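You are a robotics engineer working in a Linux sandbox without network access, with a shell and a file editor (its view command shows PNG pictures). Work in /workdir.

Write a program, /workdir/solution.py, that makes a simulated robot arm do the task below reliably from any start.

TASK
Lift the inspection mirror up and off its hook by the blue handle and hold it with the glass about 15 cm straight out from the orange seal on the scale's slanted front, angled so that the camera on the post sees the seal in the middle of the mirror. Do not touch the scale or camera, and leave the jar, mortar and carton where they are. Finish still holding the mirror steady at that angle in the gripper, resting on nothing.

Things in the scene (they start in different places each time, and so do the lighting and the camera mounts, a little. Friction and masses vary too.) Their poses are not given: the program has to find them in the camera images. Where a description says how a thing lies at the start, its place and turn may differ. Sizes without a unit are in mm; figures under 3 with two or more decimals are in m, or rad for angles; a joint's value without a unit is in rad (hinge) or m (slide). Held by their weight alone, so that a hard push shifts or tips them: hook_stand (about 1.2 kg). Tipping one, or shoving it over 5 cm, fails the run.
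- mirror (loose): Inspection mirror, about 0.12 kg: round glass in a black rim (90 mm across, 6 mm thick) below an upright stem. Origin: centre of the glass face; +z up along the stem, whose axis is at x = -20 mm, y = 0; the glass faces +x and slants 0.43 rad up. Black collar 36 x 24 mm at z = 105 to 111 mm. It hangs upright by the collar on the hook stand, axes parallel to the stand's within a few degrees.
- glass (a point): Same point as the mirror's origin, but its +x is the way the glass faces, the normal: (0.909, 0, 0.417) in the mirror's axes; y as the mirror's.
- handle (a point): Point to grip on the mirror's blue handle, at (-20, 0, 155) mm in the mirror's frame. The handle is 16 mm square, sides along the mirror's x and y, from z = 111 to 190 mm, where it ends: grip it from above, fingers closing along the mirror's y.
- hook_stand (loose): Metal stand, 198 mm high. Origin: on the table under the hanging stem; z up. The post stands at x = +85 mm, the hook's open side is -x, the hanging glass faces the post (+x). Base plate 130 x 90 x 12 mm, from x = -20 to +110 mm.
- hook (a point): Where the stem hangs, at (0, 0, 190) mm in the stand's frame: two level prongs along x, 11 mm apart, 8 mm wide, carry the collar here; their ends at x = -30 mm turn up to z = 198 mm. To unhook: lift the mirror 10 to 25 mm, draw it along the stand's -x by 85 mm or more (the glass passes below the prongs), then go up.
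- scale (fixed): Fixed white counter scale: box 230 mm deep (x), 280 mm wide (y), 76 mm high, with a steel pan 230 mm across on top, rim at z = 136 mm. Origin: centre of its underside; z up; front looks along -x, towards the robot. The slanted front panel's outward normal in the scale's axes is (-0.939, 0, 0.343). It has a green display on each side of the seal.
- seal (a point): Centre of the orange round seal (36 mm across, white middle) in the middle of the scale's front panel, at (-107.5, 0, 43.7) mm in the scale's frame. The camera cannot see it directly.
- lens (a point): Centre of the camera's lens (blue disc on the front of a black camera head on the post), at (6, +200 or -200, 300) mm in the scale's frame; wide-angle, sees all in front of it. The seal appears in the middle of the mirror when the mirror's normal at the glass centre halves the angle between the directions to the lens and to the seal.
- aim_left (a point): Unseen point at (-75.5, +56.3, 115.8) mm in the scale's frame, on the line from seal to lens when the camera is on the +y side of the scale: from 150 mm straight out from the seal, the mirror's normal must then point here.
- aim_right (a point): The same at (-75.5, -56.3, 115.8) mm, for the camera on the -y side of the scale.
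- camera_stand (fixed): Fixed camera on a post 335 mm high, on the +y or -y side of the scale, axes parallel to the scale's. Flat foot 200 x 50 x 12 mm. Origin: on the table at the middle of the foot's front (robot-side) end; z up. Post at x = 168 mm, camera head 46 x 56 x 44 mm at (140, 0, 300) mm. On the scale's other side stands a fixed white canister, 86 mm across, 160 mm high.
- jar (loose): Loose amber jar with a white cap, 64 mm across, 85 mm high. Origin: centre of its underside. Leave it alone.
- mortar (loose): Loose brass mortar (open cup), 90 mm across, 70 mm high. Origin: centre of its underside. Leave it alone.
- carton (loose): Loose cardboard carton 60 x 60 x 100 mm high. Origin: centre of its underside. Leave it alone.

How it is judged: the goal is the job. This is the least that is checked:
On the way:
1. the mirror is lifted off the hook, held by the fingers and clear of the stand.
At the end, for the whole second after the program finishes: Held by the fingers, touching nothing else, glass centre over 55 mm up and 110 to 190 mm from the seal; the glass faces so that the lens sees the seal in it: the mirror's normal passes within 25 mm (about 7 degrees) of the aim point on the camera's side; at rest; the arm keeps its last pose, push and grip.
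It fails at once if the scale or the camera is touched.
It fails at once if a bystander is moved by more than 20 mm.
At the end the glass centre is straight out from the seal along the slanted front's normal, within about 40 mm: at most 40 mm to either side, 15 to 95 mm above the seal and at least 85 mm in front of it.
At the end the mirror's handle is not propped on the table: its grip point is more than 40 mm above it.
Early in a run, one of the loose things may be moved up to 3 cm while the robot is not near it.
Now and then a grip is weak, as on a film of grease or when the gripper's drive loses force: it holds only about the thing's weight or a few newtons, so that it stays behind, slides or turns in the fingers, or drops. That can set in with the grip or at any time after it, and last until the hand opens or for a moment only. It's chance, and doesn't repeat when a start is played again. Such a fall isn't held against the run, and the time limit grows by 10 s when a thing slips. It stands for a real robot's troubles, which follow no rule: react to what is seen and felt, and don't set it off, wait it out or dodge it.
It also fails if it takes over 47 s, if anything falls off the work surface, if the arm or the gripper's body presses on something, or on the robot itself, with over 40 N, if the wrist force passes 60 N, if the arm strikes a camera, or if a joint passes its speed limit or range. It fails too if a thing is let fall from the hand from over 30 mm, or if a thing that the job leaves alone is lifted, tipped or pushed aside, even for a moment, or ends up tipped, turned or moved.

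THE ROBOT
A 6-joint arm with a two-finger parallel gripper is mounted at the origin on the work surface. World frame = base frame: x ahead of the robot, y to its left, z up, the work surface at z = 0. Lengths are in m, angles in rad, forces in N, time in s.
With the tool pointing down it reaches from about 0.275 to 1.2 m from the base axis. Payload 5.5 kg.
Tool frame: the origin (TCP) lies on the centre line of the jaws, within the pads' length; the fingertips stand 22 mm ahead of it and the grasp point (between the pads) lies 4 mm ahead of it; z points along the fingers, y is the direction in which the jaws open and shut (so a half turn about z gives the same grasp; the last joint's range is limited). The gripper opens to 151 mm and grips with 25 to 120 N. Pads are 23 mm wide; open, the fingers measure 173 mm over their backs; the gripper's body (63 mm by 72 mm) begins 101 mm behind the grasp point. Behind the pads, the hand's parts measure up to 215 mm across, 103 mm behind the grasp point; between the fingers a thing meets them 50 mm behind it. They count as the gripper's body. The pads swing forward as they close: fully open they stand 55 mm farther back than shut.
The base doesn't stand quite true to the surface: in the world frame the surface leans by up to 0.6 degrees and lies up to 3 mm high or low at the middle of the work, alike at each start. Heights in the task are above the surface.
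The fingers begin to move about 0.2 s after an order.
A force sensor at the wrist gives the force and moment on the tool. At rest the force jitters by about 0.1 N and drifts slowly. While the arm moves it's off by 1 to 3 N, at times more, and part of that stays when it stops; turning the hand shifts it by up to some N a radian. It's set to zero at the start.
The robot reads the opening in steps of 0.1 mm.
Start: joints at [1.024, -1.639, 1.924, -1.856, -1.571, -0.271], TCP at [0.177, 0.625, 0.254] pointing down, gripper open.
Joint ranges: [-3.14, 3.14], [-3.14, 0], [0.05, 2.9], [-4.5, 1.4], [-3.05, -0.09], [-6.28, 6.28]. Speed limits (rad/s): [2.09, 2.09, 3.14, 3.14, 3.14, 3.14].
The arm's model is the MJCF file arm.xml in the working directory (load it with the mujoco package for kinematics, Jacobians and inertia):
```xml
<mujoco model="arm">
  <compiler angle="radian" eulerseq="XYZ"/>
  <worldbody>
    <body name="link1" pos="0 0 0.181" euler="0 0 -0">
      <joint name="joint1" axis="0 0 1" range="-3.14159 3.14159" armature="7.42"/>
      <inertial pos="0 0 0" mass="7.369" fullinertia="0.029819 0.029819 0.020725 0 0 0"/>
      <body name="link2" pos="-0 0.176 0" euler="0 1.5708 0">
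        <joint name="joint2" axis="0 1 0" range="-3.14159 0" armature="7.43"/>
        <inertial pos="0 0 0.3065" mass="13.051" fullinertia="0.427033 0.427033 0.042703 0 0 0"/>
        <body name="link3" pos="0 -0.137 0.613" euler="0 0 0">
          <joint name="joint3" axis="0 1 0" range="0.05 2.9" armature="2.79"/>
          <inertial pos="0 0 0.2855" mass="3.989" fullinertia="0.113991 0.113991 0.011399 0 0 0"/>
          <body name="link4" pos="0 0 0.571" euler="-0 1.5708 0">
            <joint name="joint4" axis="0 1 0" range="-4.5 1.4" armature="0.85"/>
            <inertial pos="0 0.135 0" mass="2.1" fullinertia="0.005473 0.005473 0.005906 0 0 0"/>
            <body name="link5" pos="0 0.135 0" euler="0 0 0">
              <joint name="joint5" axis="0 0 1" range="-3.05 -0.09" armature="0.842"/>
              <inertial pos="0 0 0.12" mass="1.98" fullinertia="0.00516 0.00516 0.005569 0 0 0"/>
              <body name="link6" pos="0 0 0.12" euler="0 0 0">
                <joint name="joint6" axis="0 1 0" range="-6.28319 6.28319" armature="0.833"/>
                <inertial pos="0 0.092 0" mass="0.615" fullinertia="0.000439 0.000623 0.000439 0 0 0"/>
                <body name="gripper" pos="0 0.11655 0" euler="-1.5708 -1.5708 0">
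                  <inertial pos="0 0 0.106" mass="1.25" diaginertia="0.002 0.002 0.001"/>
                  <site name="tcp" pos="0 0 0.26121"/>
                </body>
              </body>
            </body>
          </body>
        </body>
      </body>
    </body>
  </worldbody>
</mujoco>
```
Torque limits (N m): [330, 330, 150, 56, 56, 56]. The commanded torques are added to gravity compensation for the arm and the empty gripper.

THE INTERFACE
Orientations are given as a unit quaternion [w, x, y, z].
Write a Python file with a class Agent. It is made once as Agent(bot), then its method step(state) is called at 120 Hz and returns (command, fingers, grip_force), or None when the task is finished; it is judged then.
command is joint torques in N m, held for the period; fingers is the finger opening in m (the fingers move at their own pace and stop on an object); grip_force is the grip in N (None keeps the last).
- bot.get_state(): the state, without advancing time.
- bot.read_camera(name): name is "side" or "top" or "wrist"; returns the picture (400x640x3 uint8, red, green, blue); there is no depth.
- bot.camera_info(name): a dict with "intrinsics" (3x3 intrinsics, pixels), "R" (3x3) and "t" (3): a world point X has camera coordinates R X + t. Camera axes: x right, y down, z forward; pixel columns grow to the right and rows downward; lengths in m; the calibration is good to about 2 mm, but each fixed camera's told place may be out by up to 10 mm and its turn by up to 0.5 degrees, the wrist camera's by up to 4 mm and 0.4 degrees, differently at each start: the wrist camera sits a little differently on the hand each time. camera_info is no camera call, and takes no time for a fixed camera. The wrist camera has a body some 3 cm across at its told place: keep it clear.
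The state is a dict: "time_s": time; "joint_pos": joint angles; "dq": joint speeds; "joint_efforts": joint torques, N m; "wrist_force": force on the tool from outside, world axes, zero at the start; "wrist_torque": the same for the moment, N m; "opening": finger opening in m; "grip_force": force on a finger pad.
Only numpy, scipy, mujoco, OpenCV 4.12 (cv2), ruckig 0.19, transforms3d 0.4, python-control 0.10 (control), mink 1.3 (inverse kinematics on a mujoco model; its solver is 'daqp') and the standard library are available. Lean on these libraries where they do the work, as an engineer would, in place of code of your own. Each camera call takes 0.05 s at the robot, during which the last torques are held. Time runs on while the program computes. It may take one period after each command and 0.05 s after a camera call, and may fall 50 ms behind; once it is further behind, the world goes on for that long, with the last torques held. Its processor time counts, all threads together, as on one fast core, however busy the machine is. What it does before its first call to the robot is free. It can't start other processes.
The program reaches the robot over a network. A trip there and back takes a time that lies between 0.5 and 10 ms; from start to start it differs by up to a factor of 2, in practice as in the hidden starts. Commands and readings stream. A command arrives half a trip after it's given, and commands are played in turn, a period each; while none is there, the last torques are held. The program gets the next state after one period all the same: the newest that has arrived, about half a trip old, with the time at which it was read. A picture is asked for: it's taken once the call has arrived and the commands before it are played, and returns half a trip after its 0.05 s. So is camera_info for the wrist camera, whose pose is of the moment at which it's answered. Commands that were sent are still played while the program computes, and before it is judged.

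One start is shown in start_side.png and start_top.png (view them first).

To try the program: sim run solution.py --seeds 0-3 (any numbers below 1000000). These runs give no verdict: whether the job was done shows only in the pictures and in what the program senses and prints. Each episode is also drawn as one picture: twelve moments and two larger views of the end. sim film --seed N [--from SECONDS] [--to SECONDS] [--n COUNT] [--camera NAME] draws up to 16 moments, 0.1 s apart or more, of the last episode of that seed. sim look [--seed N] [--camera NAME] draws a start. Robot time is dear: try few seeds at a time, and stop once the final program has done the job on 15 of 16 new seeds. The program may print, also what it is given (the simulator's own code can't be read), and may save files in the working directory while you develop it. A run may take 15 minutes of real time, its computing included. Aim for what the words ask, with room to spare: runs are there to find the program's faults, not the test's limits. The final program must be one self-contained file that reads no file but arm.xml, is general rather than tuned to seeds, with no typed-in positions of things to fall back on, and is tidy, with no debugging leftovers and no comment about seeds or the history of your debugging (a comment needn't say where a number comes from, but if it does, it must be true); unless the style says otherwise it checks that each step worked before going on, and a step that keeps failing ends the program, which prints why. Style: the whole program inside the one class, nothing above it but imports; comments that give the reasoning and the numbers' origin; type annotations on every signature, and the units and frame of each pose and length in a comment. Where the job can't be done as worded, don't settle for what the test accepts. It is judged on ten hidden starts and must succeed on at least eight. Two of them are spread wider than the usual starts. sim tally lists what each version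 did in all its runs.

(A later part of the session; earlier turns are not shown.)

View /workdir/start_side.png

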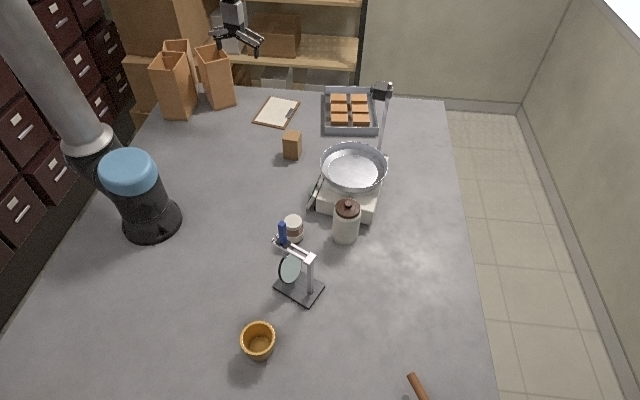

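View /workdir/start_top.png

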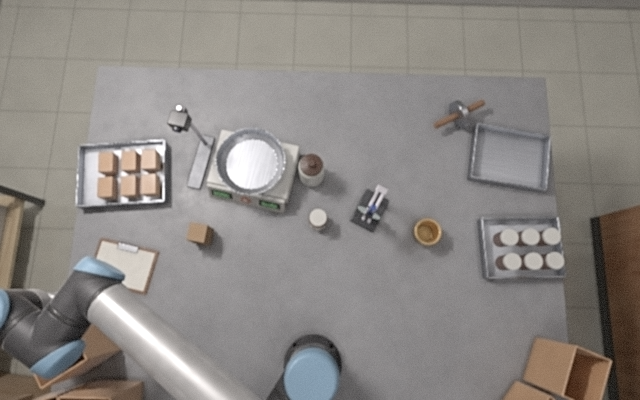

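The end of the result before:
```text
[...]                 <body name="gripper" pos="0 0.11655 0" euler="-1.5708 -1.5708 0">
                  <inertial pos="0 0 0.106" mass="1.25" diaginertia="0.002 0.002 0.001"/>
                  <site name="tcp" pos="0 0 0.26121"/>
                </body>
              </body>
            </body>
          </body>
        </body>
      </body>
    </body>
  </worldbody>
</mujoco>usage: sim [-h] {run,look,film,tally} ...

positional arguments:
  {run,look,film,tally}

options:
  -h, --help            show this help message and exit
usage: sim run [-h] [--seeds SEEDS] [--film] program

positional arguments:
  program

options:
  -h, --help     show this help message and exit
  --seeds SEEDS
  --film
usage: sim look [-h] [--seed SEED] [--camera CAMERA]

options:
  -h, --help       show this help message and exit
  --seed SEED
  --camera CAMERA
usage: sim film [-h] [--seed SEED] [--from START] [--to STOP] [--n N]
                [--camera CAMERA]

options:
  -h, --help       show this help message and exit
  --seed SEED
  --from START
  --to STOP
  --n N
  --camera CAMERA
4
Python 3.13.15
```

```bash
cd /workdir; for s in 0 1 2 3 4 5 6 7; do sim look --seed $s --camera top; done; sim look --seed 0 --camera wrist; sim look --seed 0; ls pics
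```

```text
picture: /workdir/pics/look_1.png
picture: /workdir/pics/look_2.png
picture: /workdir/pics/look_3.png
picture: /workdir/pics/look_4.png
picture: /workdir/pics/look_5.png
picture: /workdir/pics/look_6.png
picture: /workdir/pics/look_7.png
picture: /workdir/pics/look_8.png
picture: /workdir/pics/look_9.png
picture: /workdir/pics/look_10.png
look_1.png
look_10.png
look_2.png
look_3.png
look_4.png
look_5.png
look_6.png
look_7.png
look_8.png
look_9.png
```

```bash
cd /workdir; python -c "
import cv2,numpy as np
I=[cv2.imread(f'pics/look_{i}.png') for i in range(1,11)]
print([i.shape for i in I])
cv2.imwrite('m.png',np.vstack([np.hstack(I[i:i+2]) for i in range(0,8,2)]))
"
```

View /workdir/m.png

View /workdir/pics/look_9.png

```text
[(400, 640, 3), (400, 640, 3), (400, 640, 3), (400, 640, 3), (400, 640, 3), (400, 640, 3), (400, 640, 3), (400, 640, 3), (400, 640, 3), (400, 640, 3)]
```

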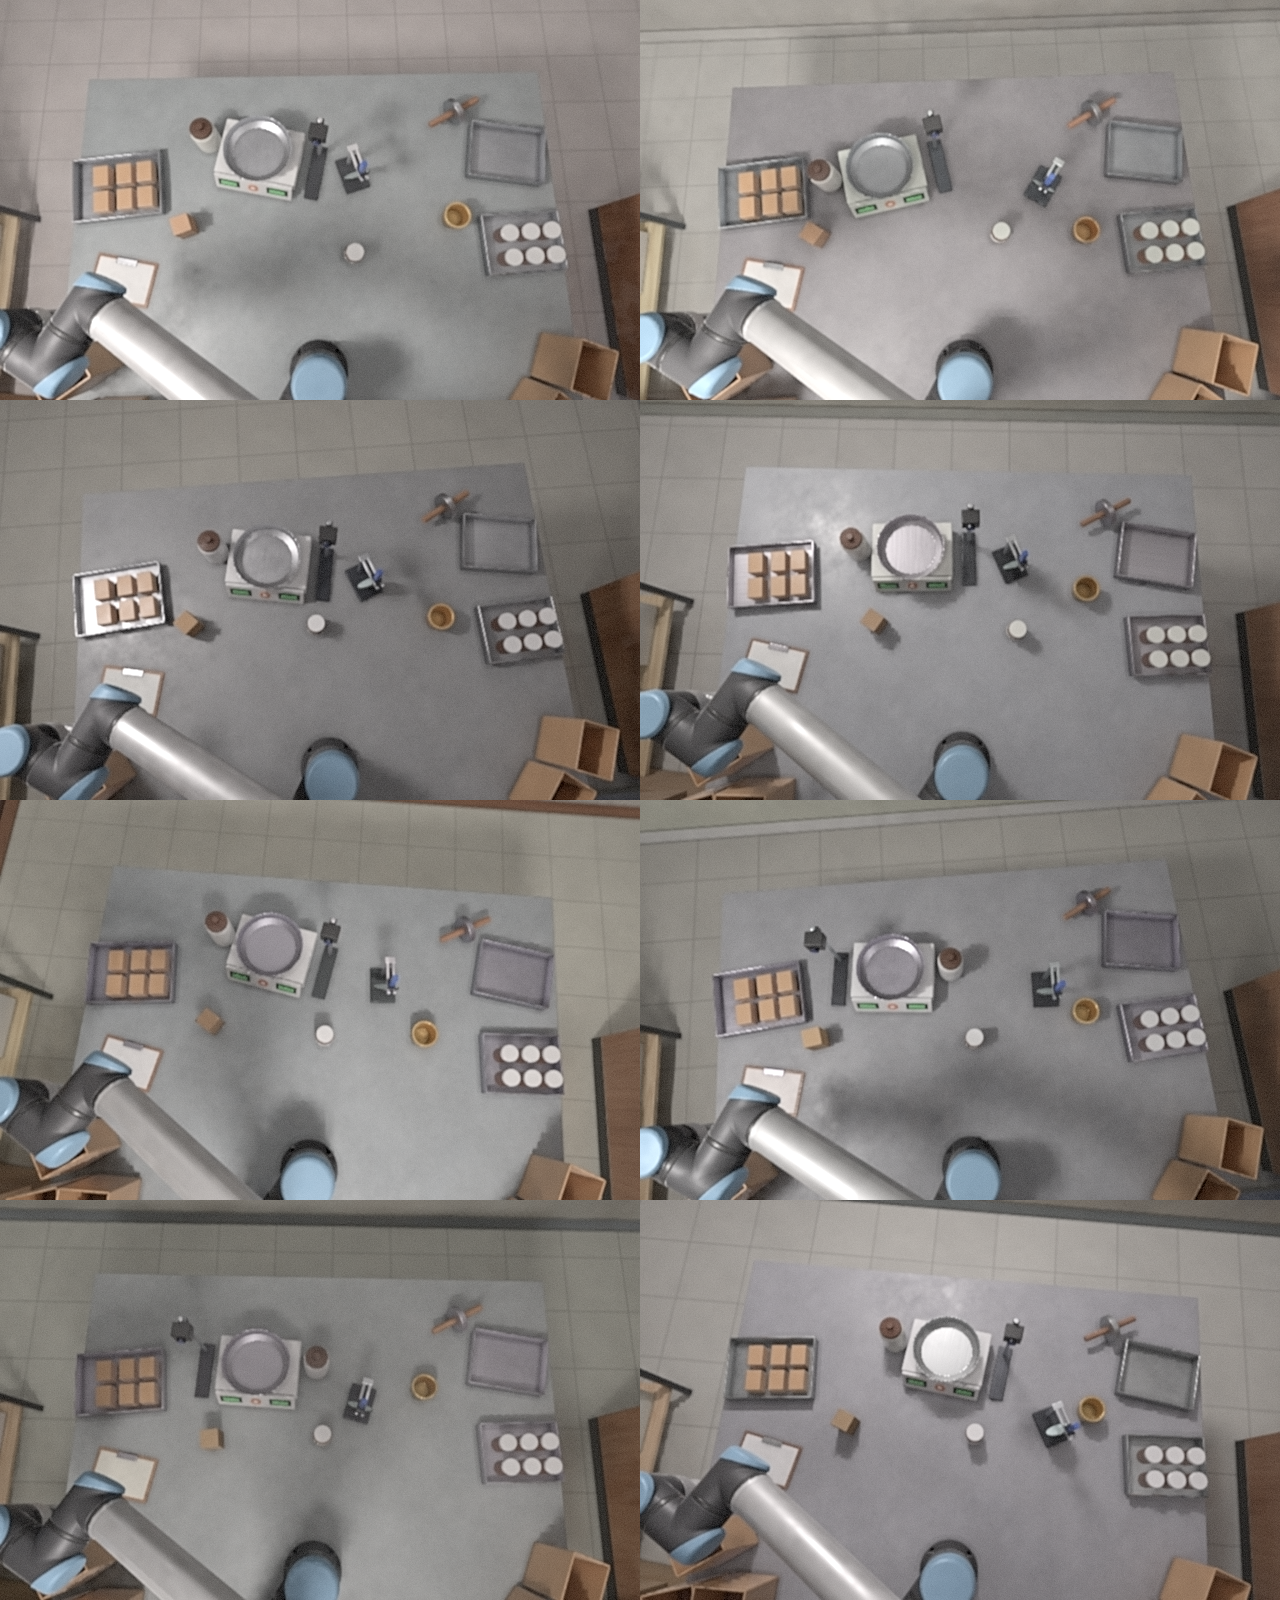

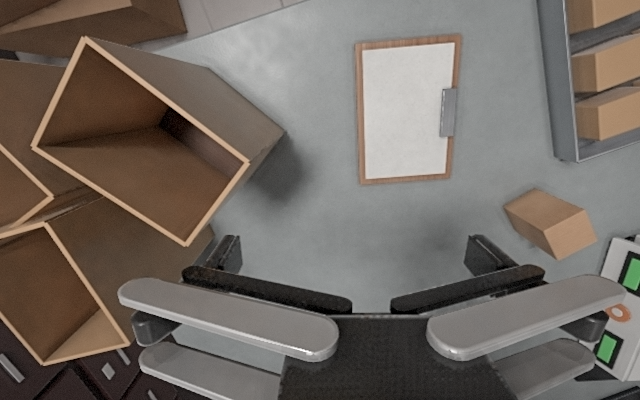

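```bash
cd /workdir; mkdir -p dev; cat > probe0.py <<'E'
import numpy as np, mujoco, cv2
np.set_printoptions(precision=4,suppress=True)
class Agent:
    def __init__(s,bot):
        m=mujoco.MjModel.from_xml_path('arm.xml'); d=mujoco.MjData(m)
        st=bot.get_state(); print(st)
        d.qpos[:]=st['joint_pos']; mujoco.mj_forward(m,d)
        p=d.site_xpos[0]; R=d.site_xmat[0].reshape(3,3); print(p,R)
        for n in ['side','top','wrist']:
            c=bot.camera_info(n); Rc=np.array(c['R']); t=np.array(c['t'])
            print(n,c['intrinsics'],Rc,-Rc.T@t, c.keys())
        print('in tool',R.T@(-Rc.T@t-p),R.T@Rc.T)
        print(bot.get_state())
    def step(s,st): return None
E
sim run probe0.py --seeds 0
```

```text
seed 0: ran (1.3 s)
  peaks (forces smoothed over 0.04 s; joint_speed as a share of its limit): {'wrist_N': 0.05, 'joint_speed': 0.0}
  printed:
    {'time_s': 0.0, 'joint_pos': array([ 1.024 , -1.6383,  1.9252, -1.856 , -1.5708, -0.271 ]), 'dq': array([ 0.0006, -0.0004, -0.0012, -0.0005, -0.001 , -0.    ]), 'joint_efforts': array([  0.0142, -40.0325, -47.2347,  -4.5757,   0.0027,   0.0154]), 'wrist_force': array([0., 0., 0.]), 'wrist_torque': array([-0.0001, -0.0008,  0.0005]), 'grip_force': 0.0, 'opening': 0.150855}
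    [0.1767 0.6249 0.2531] [[ 0.2723  0.9622 -0.0008]
     [ 0.9622 -0.2723 -0.0014]
     [-0.0016 -0.0004 -1.    ]]
    side [[389.5591   0.     317.5639]
     [  0.     389.5591 198.3424]
     [  0.       0.       1.    ]] [[ 0.9958  0.0912  0.0032]
     [ 0.0691 -0.7297 -0.6802]
     [-0.0597  0.6776 -0.733 ]] [ 0.6105 -0.7689  1.0163] dict_keys(['intrinsics', 'R', 't'])
    top [[444.6456   0.     316.5436]
     [  0.     444.6456 195.7563]
     [  0.       0.       1.    ]] [[-0.0244 -0.9997  0.0028]
     [-0.9758  0.0232 -0.2176]
     [ 0.2174 -0.0081 -0.976 ]] [0.2433 0.0088 1.5422] dict_keys(['intrinsics', 'R', 't'])
    wrist [[281.6502   0.     322.9107]
     [  0.     281.6502 200.2237]
     [  0.       0.       1.    ]] [[ 0.9623 -0.2719  0.0001]
     [-0.2546 -0.9009  0.3514]
     [-0.0954 -0.3382 -0.9362]] [0.1833 0.7222 0.4529] dict_keys(['intrinsics', 'R', 't'])
    in tool [ 0.0951 -0.0203 -0.1999] [[ 0.0004 -0.9368 -0.3499]
     [ 1.      0.0002  0.0007]
     [-0.0006 -0.3499  0.9368]]
    {'time_s': 0.0, 'joint_pos': array([ 1.024 , -1.6383,  1.9252, -1.856 , -1.5708, -0.271 ]), 'dq': array([ 0.0006, -0.0004, -0.0012, -0.0005, -0.001 , -0.    ]), 'joint_efforts': array([  0.0142, -40.0325, -47.2347,  -4.5757,   0.0027,   0.0154]), 'wrist_force': array([0., 0., 0.]), 'wrist_torque': array([-0.0001, -0.0008,  0.0005]), 'grip_force': 0.0, 'opening': 0.150855}
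1 run
```

```bash
cd /workdir; python -c "
import cv2,numpy as np
I=[cv2.imread(f'pics/look_{i}.png') for i in (1,3,6,8)]
cv2.imwrite('m.png',np.vstack([np.hstack([cv2.resize(i[90:270,150:470],None,fx=3,fy=3,interpolation=cv2.INTER_CUBIC) for i in I[k:k+2]]) for k in (0,2)]))
"
```

View /workdir/m.png

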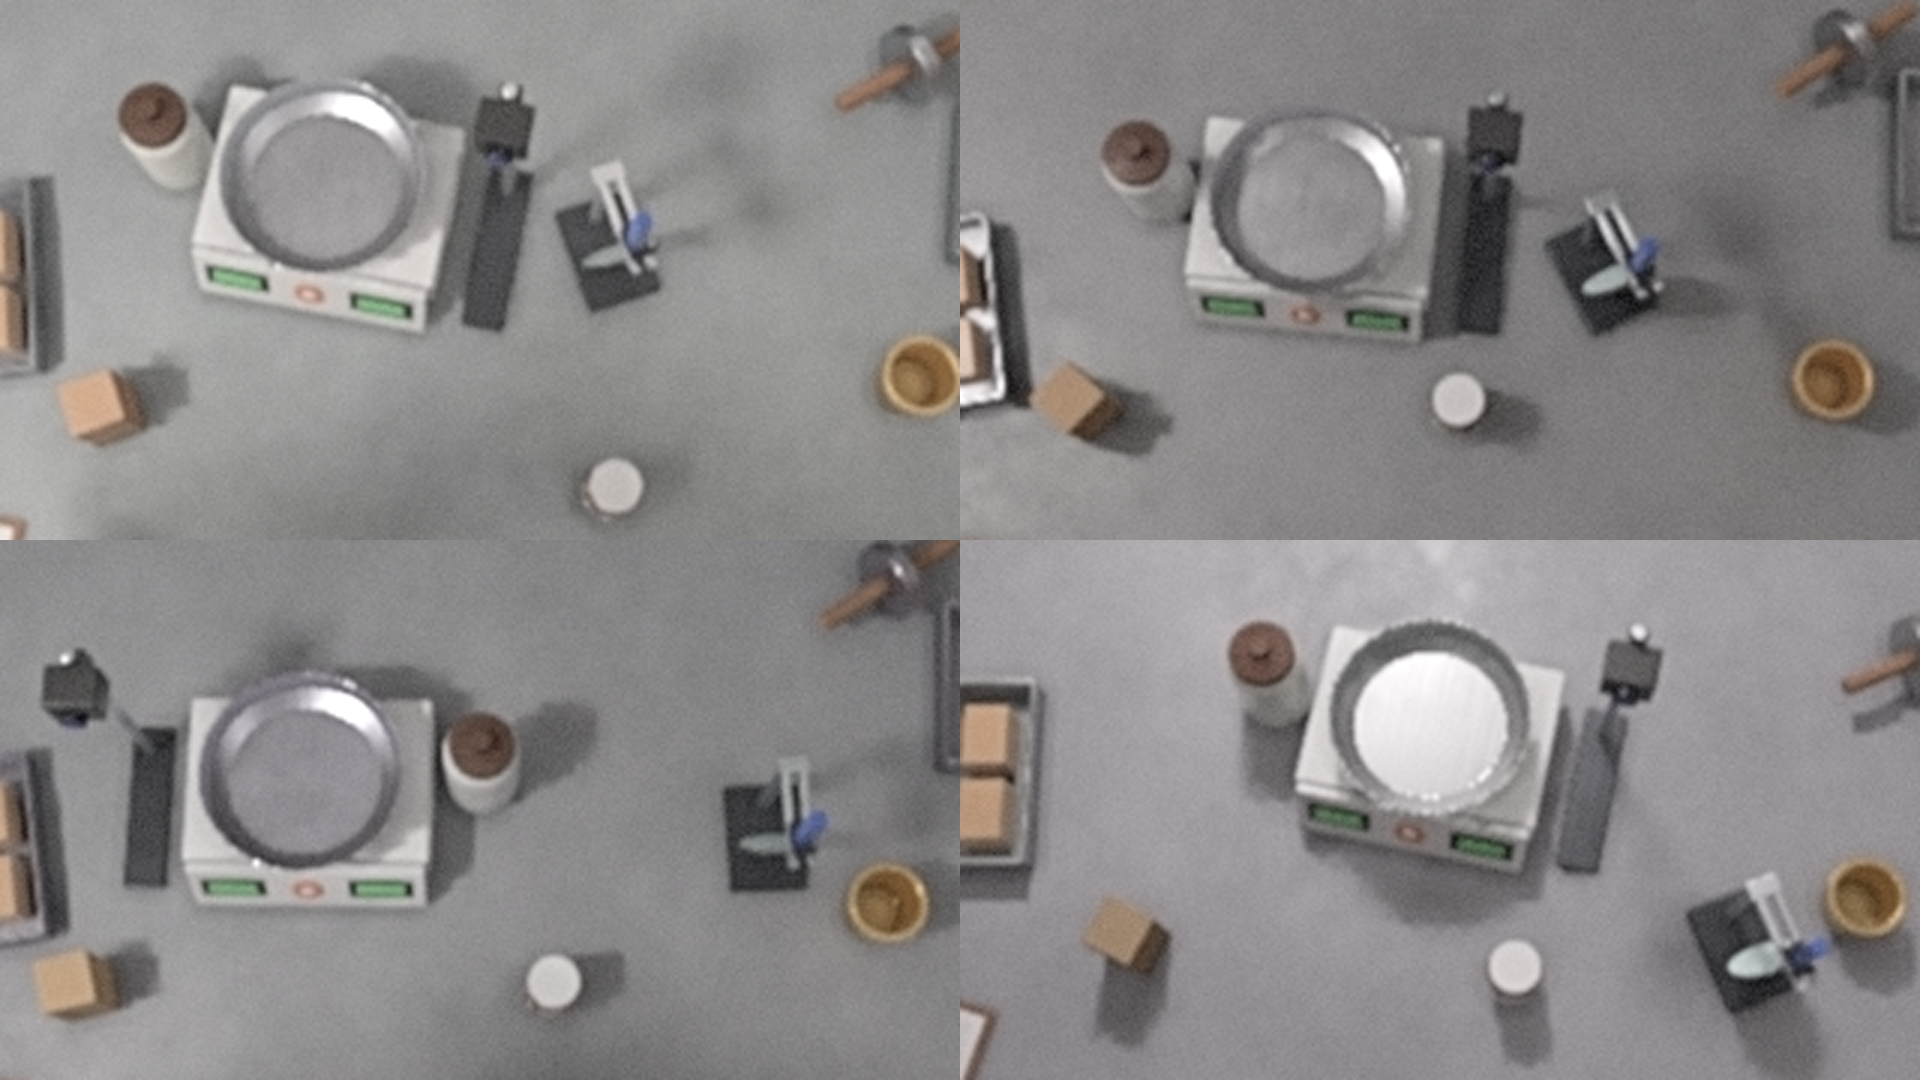

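```bash
cd /workdir; cat > probe1.py <<'E'
import numpy as np, mujoco, cv2, mink, ruckig, pickle, time
from scipy.spatial.transform import Rotation as Rot
np.set_printoptions(precision=4,suppress=True,linewidth=150)
def pose(p,R):
    T=np.eye(4);T[:3,:3]=R;T[:3,3]=p;return T
def down(yaw,tilt=0):
    return Rot.from_euler('ZY',[yaw,-tilt]).as_matrix()@np.diag([1.,-1,-1])
class Agent:
    DT=1/120
    def __init__(s,bot):
        s.bot=bot
        s.m=mujoco.MjModel.from_xml_path('arm.xml'); s.d=mujoco.MjData(s.m)
        s.cfg=mink.Configuration(s.m); s.task=mink.FrameTask('tcp','site',1.0,0.3)
        s.st=bot.get_state(); s.q=s.st['joint_pos'].copy(); s.v=np.zeros(6); s.a=np.zeros(6); s.I=np.zeros(6)
        s.fing=0.15; s.force=60; s.gen=s.job(); s.log=[]; s.shots=[]
    def fk(s,q):
        s.d.qpos[:]=q; mujoco.mj_kinematics(s.m,s.d); return pose(s.d.site_xpos[0],s.d.site_xmat[0].reshape(3,3))
    def ik(s,T,q,n):
        s.cfg.update(q); s.task.set_target(mink.SE3.from_matrix(T))
        for i in range(n):
            s.cfg.integrate_inplace(mink.solve_ik(s.cfg,[s.task],1.0,'daqp',1e-8),1.0)
        return s.cfg.q.copy()
    def step(s,st):
        s.st=st
        try: next(s.gen)
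        except StopIteration:
            pickle.dump((s.shots,s.log),open('/workdir/dev/p1_%d.pkl'%(time.time()*10),'wb')); return None
        e=s.q-st['joint_pos']; ed=s.v-st['dq']
        s.d.qpos[:]=st['joint_pos']; s.d.qvel[:]=s.v; mujoco.mj_forward(s.m,s.d)
        M=np.zeros((6,6)); mujoco.mj_fullM(s.m,s.d,M) if not hasattr(s.d,'qM') else mujoco.mj_fullM(s.m,M,s.d.qM)
        b=s.d.qfrc_bias.copy(); s.d.qvel[:]=0; mujoco.mj_forward(s.m,s.d); b-=s.d.qfrc_bias
        w=22.
        s.I+=e*s.DT*w*w*4
        tau=M@(s.a+w*w*e+1.7*w*ed+s.I)+b
        s.log.append(np.r_[st['time_s'],s.q,s.v,s.a,st['joint_pos'],st['dq'],tau,st['wrist_force'],st['wrist_torque'],st['opening'],st['grip_force']])
        return tau,s.fing,s.force
    def movej(s,q):
        o=ruckig.Ruckig(6);i=ruckig.InputParameter(6);tr=ruckig.Trajectory(6)
        i.current_position=s.q;i.target_position=q;i.max_velocity=[1.2,1.2,1.5,1.8,1.8,2.2];i.max_acceleration=[3]*3+[5]*3;i.max_jerk=[20]*6
        i.synchronization=ruckig.Synchronization.Phase
        o.calculate(i,tr)
        for t in np.arange(s.DT,tr.duration+s.DT,s.DT):
            s.q,s.v,s.a=map(np.array,tr.at_time(min(t,tr.duration))); yield
        s.v*=0;s.a*=0
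    def go(s,T,q6=None):
        q=s.q.copy()
        q[0]+=np.arctan2(T[1,3],T[0,3])-np.arctan2(*s.fk(q)[1::-1,3])
        cur=s.fk(q); dy=np.arctan2(T[1,0],T[0,0])-np.arctan2(cur[1,0],cur[0,0])
        q[5]-=dy; q[5]=(q[5]+1.6)%(2*np.pi)-1.6
        q=s.ik(T,q,10); print('go',q,round(s.st['time_s'],2))
        yield from s.movej(q)
    def wait(s,t):
        for i in range(int(t*120)): yield
    def shot(s,n,tag=''):
        im=s.bot.read_camera(n);c=s.bot.camera_info(n)
        r=dict(tag=tag,name=n,im=im,K=np.array(c['intrinsics']),R=np.array(c['R']),t=np.array(c['t']),T=s.fk(s.st['joint_pos']),op=s.st['opening'])
        s.shots.append(r);return r
    def hit(s,c,uv,z):
        o=-c['R'].T@c['t'];d=c['R'].T@np.linalg.solve(c['K'],[*uv,1]);return o+d*(z-o[2])/d[2]
    def job(s):
        c=s.shot('top');yield
        s.shot('side');yield
        im=cv2.GaussianBlur(c['im'],(3,3),0).astype(int);r,g,b=im.transpose(2,0,1)
        n,l,st,ce=cv2.connectedComponentsWithStats(((g-r>20)&(g-b>15)).astype('u1'))
        k=np.argsort(-st[1:,4])[:2]+1; P=sorted([s.hit(c,ce[i],.044) for i in k],key=lambda p:p[1])
        seal=(P[0]+P[1])/2; d=P[1]-P[0]; yaw=np.arctan2(-d[0],d[1]); print(seal,yaw,np.linalg.norm(d))
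        n,l,st,ce=cv2.connectedComponentsWithStats(((b-r>45)&(b-g>35)).astype('u1'))
        H=[(st[i,4],s.hit(c,ce[i],.245)) for i in range(1,n)]; print(H)
        h=max([x for x in H if x[1][0]>.3 and x[1][1]<.1],key=lambda x:x[0])[1]
        f=np.array([np.cos(yaw),np.sin(yaw),0])
        yield from s.go(pose(s.fk(s.q)[:3,3]+[0,0,.15],s.fk(s.q)[:3,:3]))
        yield from s.go(pose(seal-.1*f+[0,0,.3],down(yaw+np.pi,-.3)))
        yield from s.wait(.3); s.shot('wrist','scale'); yield
        yield from s.go(pose(seal-.1*f+[0,0,.35],down(yaw+np.pi,0)))
        yield from s.go(pose([*h[:2],.36],down(np.pi)))
        yield from s.wait(.3); s.shot('wrist','h1'); yield
        yield from s.go(pose([*h[:2],.36],down(np.pi/2)))
        yield from s.wait(.3); s.shot('wrist','h2'); yield
        yield from s.go(pose([*h[:2],.36],down(0)))
        yield from s.wait(.3); s.shot('wrist','h3'); yield
        s.fing=.06
        yield from s.wait(1.5); s.shot('wrist','h4'); yield
        s.fing=.0
        yield from s.wait(1.5); s.shot('wrist','h5'); yield
E
sim run probe1.py --seeds 0-1; ls dev
```

```text
seed 0: stopped at 0.05 s: the program stopped with an error, or used up its computing time (0.05 s)
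  peaks (forces smoothed over 0.04 s; joint_speed as a share of its limit): {'wrist_N': 0.03, 'joint_speed': 0.0}
  printed:
    Traceback (most recent call last):
      File "/workdir/probe1.py", line 30, in step
        M=np.zeros((6,6)); mujoco.mj_fullM(s.m,s.d,M) if not hasattr(s.d,'qM') else mujoco.mj_fullM(s.m,M,s.d.qM)
                                                                                    ~~~~~~~~~~~~~~~^^^^^^^^^^^^^^
    TypeError: mj_fullM(): incompatible function arguments. The following argument types are supported:
        1. (m: mujoco._structs.MjModel, d: mujoco._structs.MjData, dst: typing.Annotated[numpy.typing.NDArray[numpy.float64], "[m, n]", "flags.writeable", "flags.c_contiguous"]) -> None
    
    Invoked with: <mujoco._structs.MjModel object at 0x7f431193b930>, array([[0., 0., 0., 0., 0., 0.],
           [0., 0., 0., 0., 0., 0.],
           [0., 0., 0., 0., 0., 0.],
           [0., 0., 0., 0., 0., 0.],
           [0., 0., 0., 0., 0., 0.],
           [0., 0., 0., 0., 0., 0.]]), array([10.4605, 13.565 , -1.1922,  5.9162,  1.9376,  0.2381,  0.9856,  0.4422,  0.2179,  0.0584,  0.9171,  0.    ,  0.    ,  0.    ,  0.2095,
            0.8346, -0.    ,  0.    ,  0.    , -0.    , -0.0016])
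seed 1: stopped at 0.05 s: the program stopped with an error, or used up its computing time (0.05 s)
  peaks (forces smoothed over 0.04 s; joint_speed as a share of its limit): {'wrist_N': 0.03, 'joint_speed': 0.0}
  printed:
    Traceback (most recent call last):
      File "/workdir/probe1.py", line 30, in step
        M=np.zeros((6,6)); mujoco.mj_fullM(s.m,s.d,M) if not hasattr(s.d,'qM') else mujoco.mj_fullM(s.m,M,s.d.qM)
                                                                                    ~~~~~~~~~~~~~~~^^^^^^^^^^^^^^
    TypeError: mj_fullM(): incompatible function arguments. The following argument types are supported:
        1. (m: mujoco._structs.MjModel, d: mujoco._structs.MjData, dst: typing.Annotated[numpy.typing.NDArray[numpy.float64], "[m, n]", "flags.writeable", "flags.c_contiguous"]) -> None
    
    Invoked with: <mujoco._structs.MjModel object at 0x7fe441a97030>, array([[0., 0., 0., 0., 0., 0.],
           [0., 0., 0., 0., 0., 0.],
           [0., 0., 0., 0., 0., 0.],
           [0., 0., 0., 0., 0., 0.],
           [0., 0., 0., 0., 0., 0.],
           [0., 0., 0., 0., 0., 0.]]), array([10.4606, 13.565 , -1.1922,  5.9162,  1.9376,  0.2381,  0.9856,  0.4422,  0.2179,  0.0584,  0.9171,  0.    ,  0.    ,  0.    ,  0.2095,
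            0.8346, -0.    ,  0.    ,  0.    , -0.    , -0.0016])
2 run
```

```bash
cd /workdir; sed -i 's/mujoco.mj_fullM(s.m,s.d,M) if.*/mujoco.mj_fullM(s.m,s.d,M)/' probe1.py; sim run probe1.py --seeds 0-1; ls dev
```

```text
seed 0: ran (15.42 s)
  peaks (forces smoothed over 0.04 s; joint_speed as a share of its limit): {'wrist_N': 3.53, 'joint_speed': 0.7}
  printed:
    [0.6125 0.2177 0.044 ] -0.21999538994473244 0.1709506159509787
    [(np.int32(25), array([ 0.625 , -0.1447,  0.245 ]))]
    go [ 1.024  -1.6764  1.6931 -1.5858 -1.5708 -0.271 ] 0.12
    go [ 0.2088 -1.9545  2.0898 -1.9804 -1.694   3.5534] 0.88
    go [ 0.124  -1.8187  1.8249 -1.5769 -1.5708  3.4856] 3.67
    go [-0.5022 -1.6871  1.7785 -1.6622 -1.5708  2.6394] 4.54
    go [-0.5022 -1.6871  1.7785 -1.6622 -1.5708  4.2102] 6.03
    go [-0.5022 -1.6871  1.7785 -1.6622 -1.5708 -0.5022] 7.79
seed 1: ran (15.32 s)
  peaks (forces smoothed over 0.04 s; joint_speed as a share of its limit): {'wrist_N': 3.77, 'joint_speed': 0.7}
  printed:
    [0.5509 0.2537 0.044 ] 0.1965193602284326 0.16875475029784967
    [(np.int32(52), array([ 0.5655, -0.2667,  0.245 ]))]
    go [ 1.024  -1.6764  1.6931 -1.5858 -1.5708 -0.271 ] 0.12
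    go [ 0.1083 -2.1209  2.1805 -1.9293 -1.5448  3.0573] 0.88
    go [ 0.1289 -1.9234  1.8963 -1.5437 -1.5708  3.074 ] 3.45
    go [-0.7227 -1.7153  1.8028 -1.6582 -1.5708  2.4189] 4.31
    go [-0.7227 -1.7153  1.8028 -1.6582 -1.5708  3.9897] 5.93
    go [-0.7227 -1.7153  1.8028 -1.6582 -1.5708 -0.7227] 7.71
seed 0 drawn, picture: /workdir/pics/film_5_0.png
seed 1 drawn, picture: /workdir/pics/film_5_1.png
2 run
p1_17992189143.pkl
```

```bash
cd /workdir; ls dev; python -c "
import cv2,numpy as np,pickle,glob
np.set_printoptions(precision=4,suppress=True,linewidth=150)
S,L=pickle.load(open(glob.glob('dev/p1*')[0],'rb'))
I=[s['im'][...,::-1] for s in S[2:]]
cv2.imwrite('m.png',cv2.resize(np.vstack([np.hstack(I[i:i+2]) for i in range(0,6,2)]),None,fx=1.5,fy=1.5,interpolation=cv2.INTER_CUBIC))
for s in S[2:]: print(s['op'],s['T'][:3,:3].T@(-s['R'].T@s['t']-s['T'][:3,3]))
L=np.array(L)
for r in L[::24]: print(round(r[0],2),(r[1:7]-r[19:25])*1000,r[31:37].round(1),r[37:40].round(2),r[43].round(4))
"; python -c "import matplotlib"
```

View /workdir/m.png

```text
p1_17992189143.pkl
0.149951 [ 0.0951 -0.0203 -0.1999]
0.149951 [ 0.0951 -0.0202 -0.2   ]
0.149951 [ 0.0951 -0.0203 -0.1999]
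0.149951 [ 0.0951 -0.0202 -0.1999]
0.060003 [ 0.0951 -0.0203 -0.1999]
0.0 [ 0.0951 -0.0203 -0.1998]
0.0 [0. 0. 0. 0. 0. 0.] [-0.2  0.3  0.3  0.   0.   0. ] [0. 0. 0.] 0.1509
0.31 [-0.0202  0.0499 -0.0616  0.2506  0.0175 -0.0072] [ -0.1  -5.6 -15.3   2.8  -0.1  -0. ] [-0.65  0.1  -2.38] 0.1501
0.51 [-0.0086  0.0439 -0.0394  0.3279  0.0122 -0.0028] [-0.  -1.3 -1.2  0.1 -0.  -0. ] [-0.46  0.89 -0.45] 0.15
0.71 [ 0.0021  0.0544  0.034   0.1095 -0.0049  0.0055] [ 0.2  6.6 16.1 -1.7  0.  -0. ] [-1.03 -0.21  3.7 ] 0.15
0.91 [ 0.0165 -0.158  -0.0839 -0.3307  0.0085  0.0259] [-1.2 -1.   0.2 -0.1  0.   0.6] [-0.08 -0.03 -0.12] 0.15
1.11 [-0.0675  0.0087  0.1616 -0.2805  0.0181  0.2676] [-11.2  -2.7   1.8  -0.4  -0.4   4.3] [-0.74  0.9  -0.02] 0.15
1.31 [-0.0829 -0.0175  0.0732 -0.1349  0.0263  0.618 ] [-12.1  -2.7   2.2  -0.5  -0.4   4.9] [-1.92  1.08 -0.47] 0.15
1.51 [-0.1124 -0.0524  0.0652 -0.1359  0.0294  0.8327] [-4.4 -1.9  0.7 -0.2 -0.1  2. ] [ 2.95 -0.32 -0.39] 0.15
1.71 [-0.1288 -0.0395  0.0533 -0.0773 -0.0381  0.6267] [-2.  -1.4  0.6 -0.1 -0.1  1.2] [ 3.73 -2.13  0.04] 0.15
1.91 [-0.0558 -0.0148 -0.0072 -0.0293 -0.0078  0.2081] [-2.  -2.   0.2 -0.2 -0.   1.2] [ 3.28 -5.04  0.64] 0.15
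2.11 [-0.0132 -0.0083  0.0254  0.0131 -0.0063  0.045 ] [-2.6 -0.3  0.9 -0.1 -0.1  1.2] [ 1.36 -5.49  0.63] 0.15
2.31 [-0.0021  0.0062  0.0088 -0.0041 -0.0065 -0.0038] [-2.2 -1.4  0.5 -0.1 -0.1  1.2] [-0.56 -5.07  1.45] 0.15
2.51 [-0.0089 -0.0019 -0.0193  0.0334 -0.0071  0.0027] [-1.8 -1.   0.6 -0.1 -0.1  1.2] [-3.13 -6.93 -1.48] 0.15
2.71 [ 0.0204  0.0124 -0.0169 -0.0094 -0.013  -0.0976] [ 2.2  0.2 -0.4  0.   0.1 -0.5] [-3.3  -4.19 -1.78] 0.15
2.91 [ 0.0588  0.0037 -0.0408  0.0223 -0.0504 -0.3497] [ 8.2  2.6 -1.4  0.3  0.3 -3.4] [-2.95 -5.2  -1.43] 0.15
3.11 [ 0.1021  0.0537 -0.0607  0.0862 -0.0269 -0.7482] [ 6.8  2.1 -1.3  0.3  0.3 -2.9] [-2.99 -2.8  -1.11] 0.15
3.31 [ 0.1461  0.046  -0.0488  0.1049 -0.0398 -0.8   ] [-0.4  0.1 -0.1 -0.  -0.   0. ] [-3.68 -2.77 -1.04] 0.15
3.51 [ 0.0798  0.0375 -0.0324  0.0599 -0.0123 -0.4592] [-0.   0.2  0.1 -0.  -0.   0. ] [-3.71 -2.65 -1.02] 0.15
3.76 [ 0.0533  0.0308 -0.1064  0.1291  0.0359 -0.152 ] [-4.7  8.1 -5.5  1.5  0.5 -0.3] [-4.33 -2.74 -1.39] 0.15
3.96 [-0.0539  0.0158  0.0124  0.267   0.0724 -0.0902] [-7.3 11.9 -8.4  2.5  0.8 -0.5] [-4.63 -2.17 -1.77] 0.15
4.16 [-0.0152  0.0435 -0.1273  0.4631  0.137  -0.0636] [ 1.9 -3.5  2.6 -0.4 -0.1  0.1] [-3.24 -4.51 -0.51] 0.15
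4.36 [-0.0093  0.0327 -0.0712  0.016   0.0134  0.0022] [  8.4 -11.9   9.   -2.3  -0.8   0.5] [-3.22 -3.04  0.27] 0.15
4.56 [-0.0132  0.0145  0.0627 -0.4559 -0.1137  0.0559] [-6.   7.  -2.4 -0.8 -0.1 -0.4] [-4.52 -2.17 -0.46] 0.15
4.76 [-0.057  -0.1699  0.1308 -0.2957 -0.0261 -0.1847] [-32.2   4.1  -0.4  -0.2  -0.6  -4. ] [-5.4  -0.35  0.29] 0.15
4.96 [-0.1829 -0.0652  0.0732 -0.0961  0.1299 -0.4799] [-15.9   0.4   0.1   0.   -0.3  -2.9] [-2.85 -1.16  0.82] 0.15
5.16 [-0.339  -0.0139  0.0247 -0.0705  0.0504 -0.5893] [-5.5 -0.5  0.5  0.2 -0.1  0.4] [-4.69 -4.25 -2.65] 0.15
5.36 [ 0.028   0.0181 -0.0074 -0.0308 -0.07    0.0247] [27.4 -4.5  0.2  0.2  0.5  3.7] [-4.   -6.46  0.49] 0.15
5.56 [ 0.199  -0.0701 -0.0741 -0.0088 -0.1736  0.5129] [ 18.4 -25.9  -2.2   0.8   0.2   1.3] [-2.92 -6.09 -0.91] 0.15
5.76 [ 0.3174  0.0128  0.0117  0.0023 -0.0471  0.5981] [ 0.5 -0.6 -0.1  0.   0.   0. ] [-3.95 -3.52 -0.15] 0.15
5.96 [ 0.1504 -0.0449  0.007   0.052  -0.0035  0.2183] [-0.3  0.2  0.3  0.   0.  -0. ] [-4.1  -3.23 -0.32] 0.15
6.22 [ 0.0584 -0.0396 -0.0221  0.0413 -0.0164  0.2133] [ 0.1  0.1 -0.1  0.  -0.   3.6] [-4.1  -3.98  0.19] 0.15
6.42 [ 0.0214 -0.0007 -0.0158 -0.0166  0.0097  0.5386] [ 0.  -0.6  0.  -0.   0.   4.9] [-4.89 -2.47 -0.5 ] 0.15
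6.62 [ 0.002   0.0041 -0.0015 -0.0043 -0.003   0.8414] [ 0.2 -0.7 -0.3 -0.1  0.   2.6] [-3.86 -1.19 -0.12] 0.15
6.82 [ 0.0254  0.0101  0.0196  0.0103 -0.0042  0.6256] [ 0.5  0.1  0.4  0.1 -0.  -0.3] [-2.35 -0.92 -0.35] 0.15
7.02 [ 0.0053 -0.0006 -0.0208  0.0148  0.0074 -0.076 ] [ 0.  -0.5  0.2  0.  -0.  -3.4] [-1.84 -0.09  0.45] 0.15
7.22 [ 0.0076  0.0097 -0.0162 -0.0124 -0.0065 -0.6762] [-0.4 -0.  -0.1 -0.   0.  -3. ] [-1.31  0.51 -0.12] 0.15
7.42 [ 0.0009 -0.0002 -0.0104 -0.0028  0.0065 -0.7979] [-0.   0.5 -0.1 -0.   0.  -0.1] [-1.13  0.16 -0.29] 0.15
7.62 [-0.005   0.0334  0.005  -0.017   0.0065 -0.4932] [-0.5  0.8  0.1 -0.  -0.  -0. ] [-0.94  0.12  0.04] 0.15
7.87 [ 0.019  -0.0425  0.0125 -0.063  -0.1127 -0.1855] [-0.3  0.8  0.3  0.1  0.  -1.5] [-0.77  0.13  0.04] 0.15
8.07 [-0.0024  0.0109 -0.0174  0.0284  0.0473 -0.382 ] [-0.1 -0.5 -0.3 -0.   0.  -4.5] [-1.45  0.65  0.02] 0.15
8.27 [-0.0066 -0.0074  0.0007  0.0251  0.0103 -0.7402] [ 0.3  0.7  0.4  0.1  0.  -4.3] [-1.69  0.07 -0.17] 0.15
8.47 [ 0.0139 -0.0032 -0.0059  0.0048  0.0068 -0.8112] [ 0.  -0.   0.1 -0.  -0.  -1.3] [-3.95 -1.21  0.03] 0.15
8.67 [-0.0202 -0.0029 -0.0014 -0.0015  0.0064 -0.4899] [ 0.2  0.6  0.3  0.   0.  -1.2] [-3.79 -3.09 -0.77] 0.15
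8.87 [ 0.0027  0.014   0.0046  0.0101  0.0208 -0.1766] [ 0.2 -0.6 -0.1 -0.   0.  -1.2] [-4.64 -3.54 -0.94] 0.15
9.07 [-0.0221 -0.0134  0.0061 -0.0134  0.0145 -0.0378] [ 0.1  0.1  0.4  0.  -0.  -1.2] [-4.02 -5.56  0.23] 0.15
9.27 [-0.0173 -0.0107  0.027   0.0039 -0.0088  0.0177] [-0.1 -0.3 -0.1 -0.   0.  -1.2] [-1.48 -6.11 -0.02] 0.15
9.47 [-0.0014  0.0035  0.0073  0.0025  0.0021 -0.0172] [-0.2 -0.1  0.1  0.  -0.  -1.2] [-0.82 -7.12  0.35] 0.15
9.67 [ 0.0038  0.0106  0.0037 -0.0045  0.0074  0.0186] [-0.1  0.2 -0.1 -0.  -0.  -1.2] [ 0.64 -6.94  0.98] 0.15
9.87 [-0.0071 -0.0254 -0.0138 -0.0094 -0.0105 -0.0274] [ 0.2  0.   0.2  0.   0.  -1.2] [ 1.21 -5.61 -0.29] 0.15
10.07 [ 0.0205  0.0057 -0.0107  0.0085  0.0028  0.1447] [-0.6  0.5  0.3  0.1  0.   1.3] [ 2.54 -3.62 -0.57] 0.15
10.27 [-0.0118  0.0033 -0.0072 -0.007   0.0228  0.4079] [ 0.1 -0.7 -0.1 -0.   0.   3.5] [ 1.97 -3.41 -0.43] 0.15
10.47 [-0.0135 -0.0205  0.0116 -0.0046  0.0021  0.7794] [ 0.   0.3  0.2 -0.  -0.   2.3] [ 3.04 -2.55  0.1 ] 0.15
10.67 [ 0.0386  0.0179 -0.022  -0.0052 -0.0003  0.7773] [0.1 0.8 0.1 0.  0.  0. ] [ 2.64 -2.74  0.1 ] 0.15
10.87 [-0.0078 -0.0053  0.0053 -0.0294  0.0078  0.3592] [-0.   0.3 -0.   0.   0.  -0. ] [ 2.73 -2.76  0.03] 0.15
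11.12 [ 0.0085  0.0225 -0.0043 -0.0097 -0.0146  0.0923] [ 0.1  0.3  0.2 -0.   0.   0. ] [ 2.67 -2.86 -0.13] 0.15
11.32 [-0.0043 -0.0066 -0.017  -0.0069 -0.009   0.0482] [-0.2 -0.  -0.  -0.  -0.   0. ] [ 2.39 -2.67 -0.06] 0.1354
11.52 [-0.0039  0.     -0.0211 -0.0251  0.002   0.0185] [-0.4  0.8  0.1 -0.   0.  -0. ] [ 2.56 -2.83  0.01] 0.1015
11.72 [-0.0004  0.0029 -0.0047  0.0129 -0.0089 -0.0159] [ 0.2  0.2  0.   0.   0.  -0. ] [ 2.48 -2.8  -0.07] 0.0663
11.92 [ 0.0065 -0.0035  0.0155  0.0068 -0.0114 -0.014 ] [ 0.2  0.3  0.2  0.  -0.  -0. ] [ 2.36 -2.93  0.2 ] 0.06
12.12 [-0.0101  0.0161  0.0095  0.0053  0.0235 -0.004 ] [ 0.1  0.5  0.2  0.1  0.  -0. ] [ 2.75 -2.83  0.08] 0.06
12.32 [-0.002   0.0046  0.0025 -0.0034 -0.0096  0.0104] [-0.4  1.   0.7  0.1 -0.   0. ] [ 2.54 -2.69 -0.07] 0.06
12.58 [-0.03    0.0201  0.056   0.004   0.0232 -0.0319] [-0.2  0.   0.2  0.  -0.   0. ] [ 2.64 -2.74  0.22] 0.06
12.78 [-0.0216 -0.0136 -0.0062 -0.002  -0.0072 -0.0035] [-0.3  0.4  0.3  0.  -0.   0. ] [ 2.54 -2.75 -0.13] 0.0574
12.98 [0.0187 0.043  0.0033 0.0247 0.0097 0.0289] [-0.2 -0.1  0.1  0.  -0.   0. ] [ 2.65 -2.73 -0.09] 0.0257
13.18 [ 0.012  -0.0016 -0.0156 -0.0097 -0.0152 -0.007 ] [-0.2  0.2  0.1 -0.   0.  -0. ] [ 2.69 -2.76 -0.15] 0.0
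13.38 [0.0106 0.0186 0.0181 0.0014 0.0062 0.0124] [0.1 0.  0.  0.  0.  0. ] [ 2.83 -2.75 -0.01] 0.0
13.58 [-0.0084  0.004  -0.0013  0.0006 -0.0017 -0.0071] [ 0.1  0.3  0.2  0.  -0.   0. ] [ 2.75 -2.88 -0.1 ] 0.0
13.78 [ 0.0281  0.0183  0.003  -0.0058 -0.0246 -0.0061] [ 0.4  0.1  0.3 -0.   0.   0. ] [ 2.51 -2.77  0.05] 0.0
13.98 [-0.0084 -0.0087 -0.008  -0.0053  0.0178 -0.0009] [-0.   0.5  0.1  0.   0.  -0. ] [ 2.39 -2.75  0.16] 0.0
```

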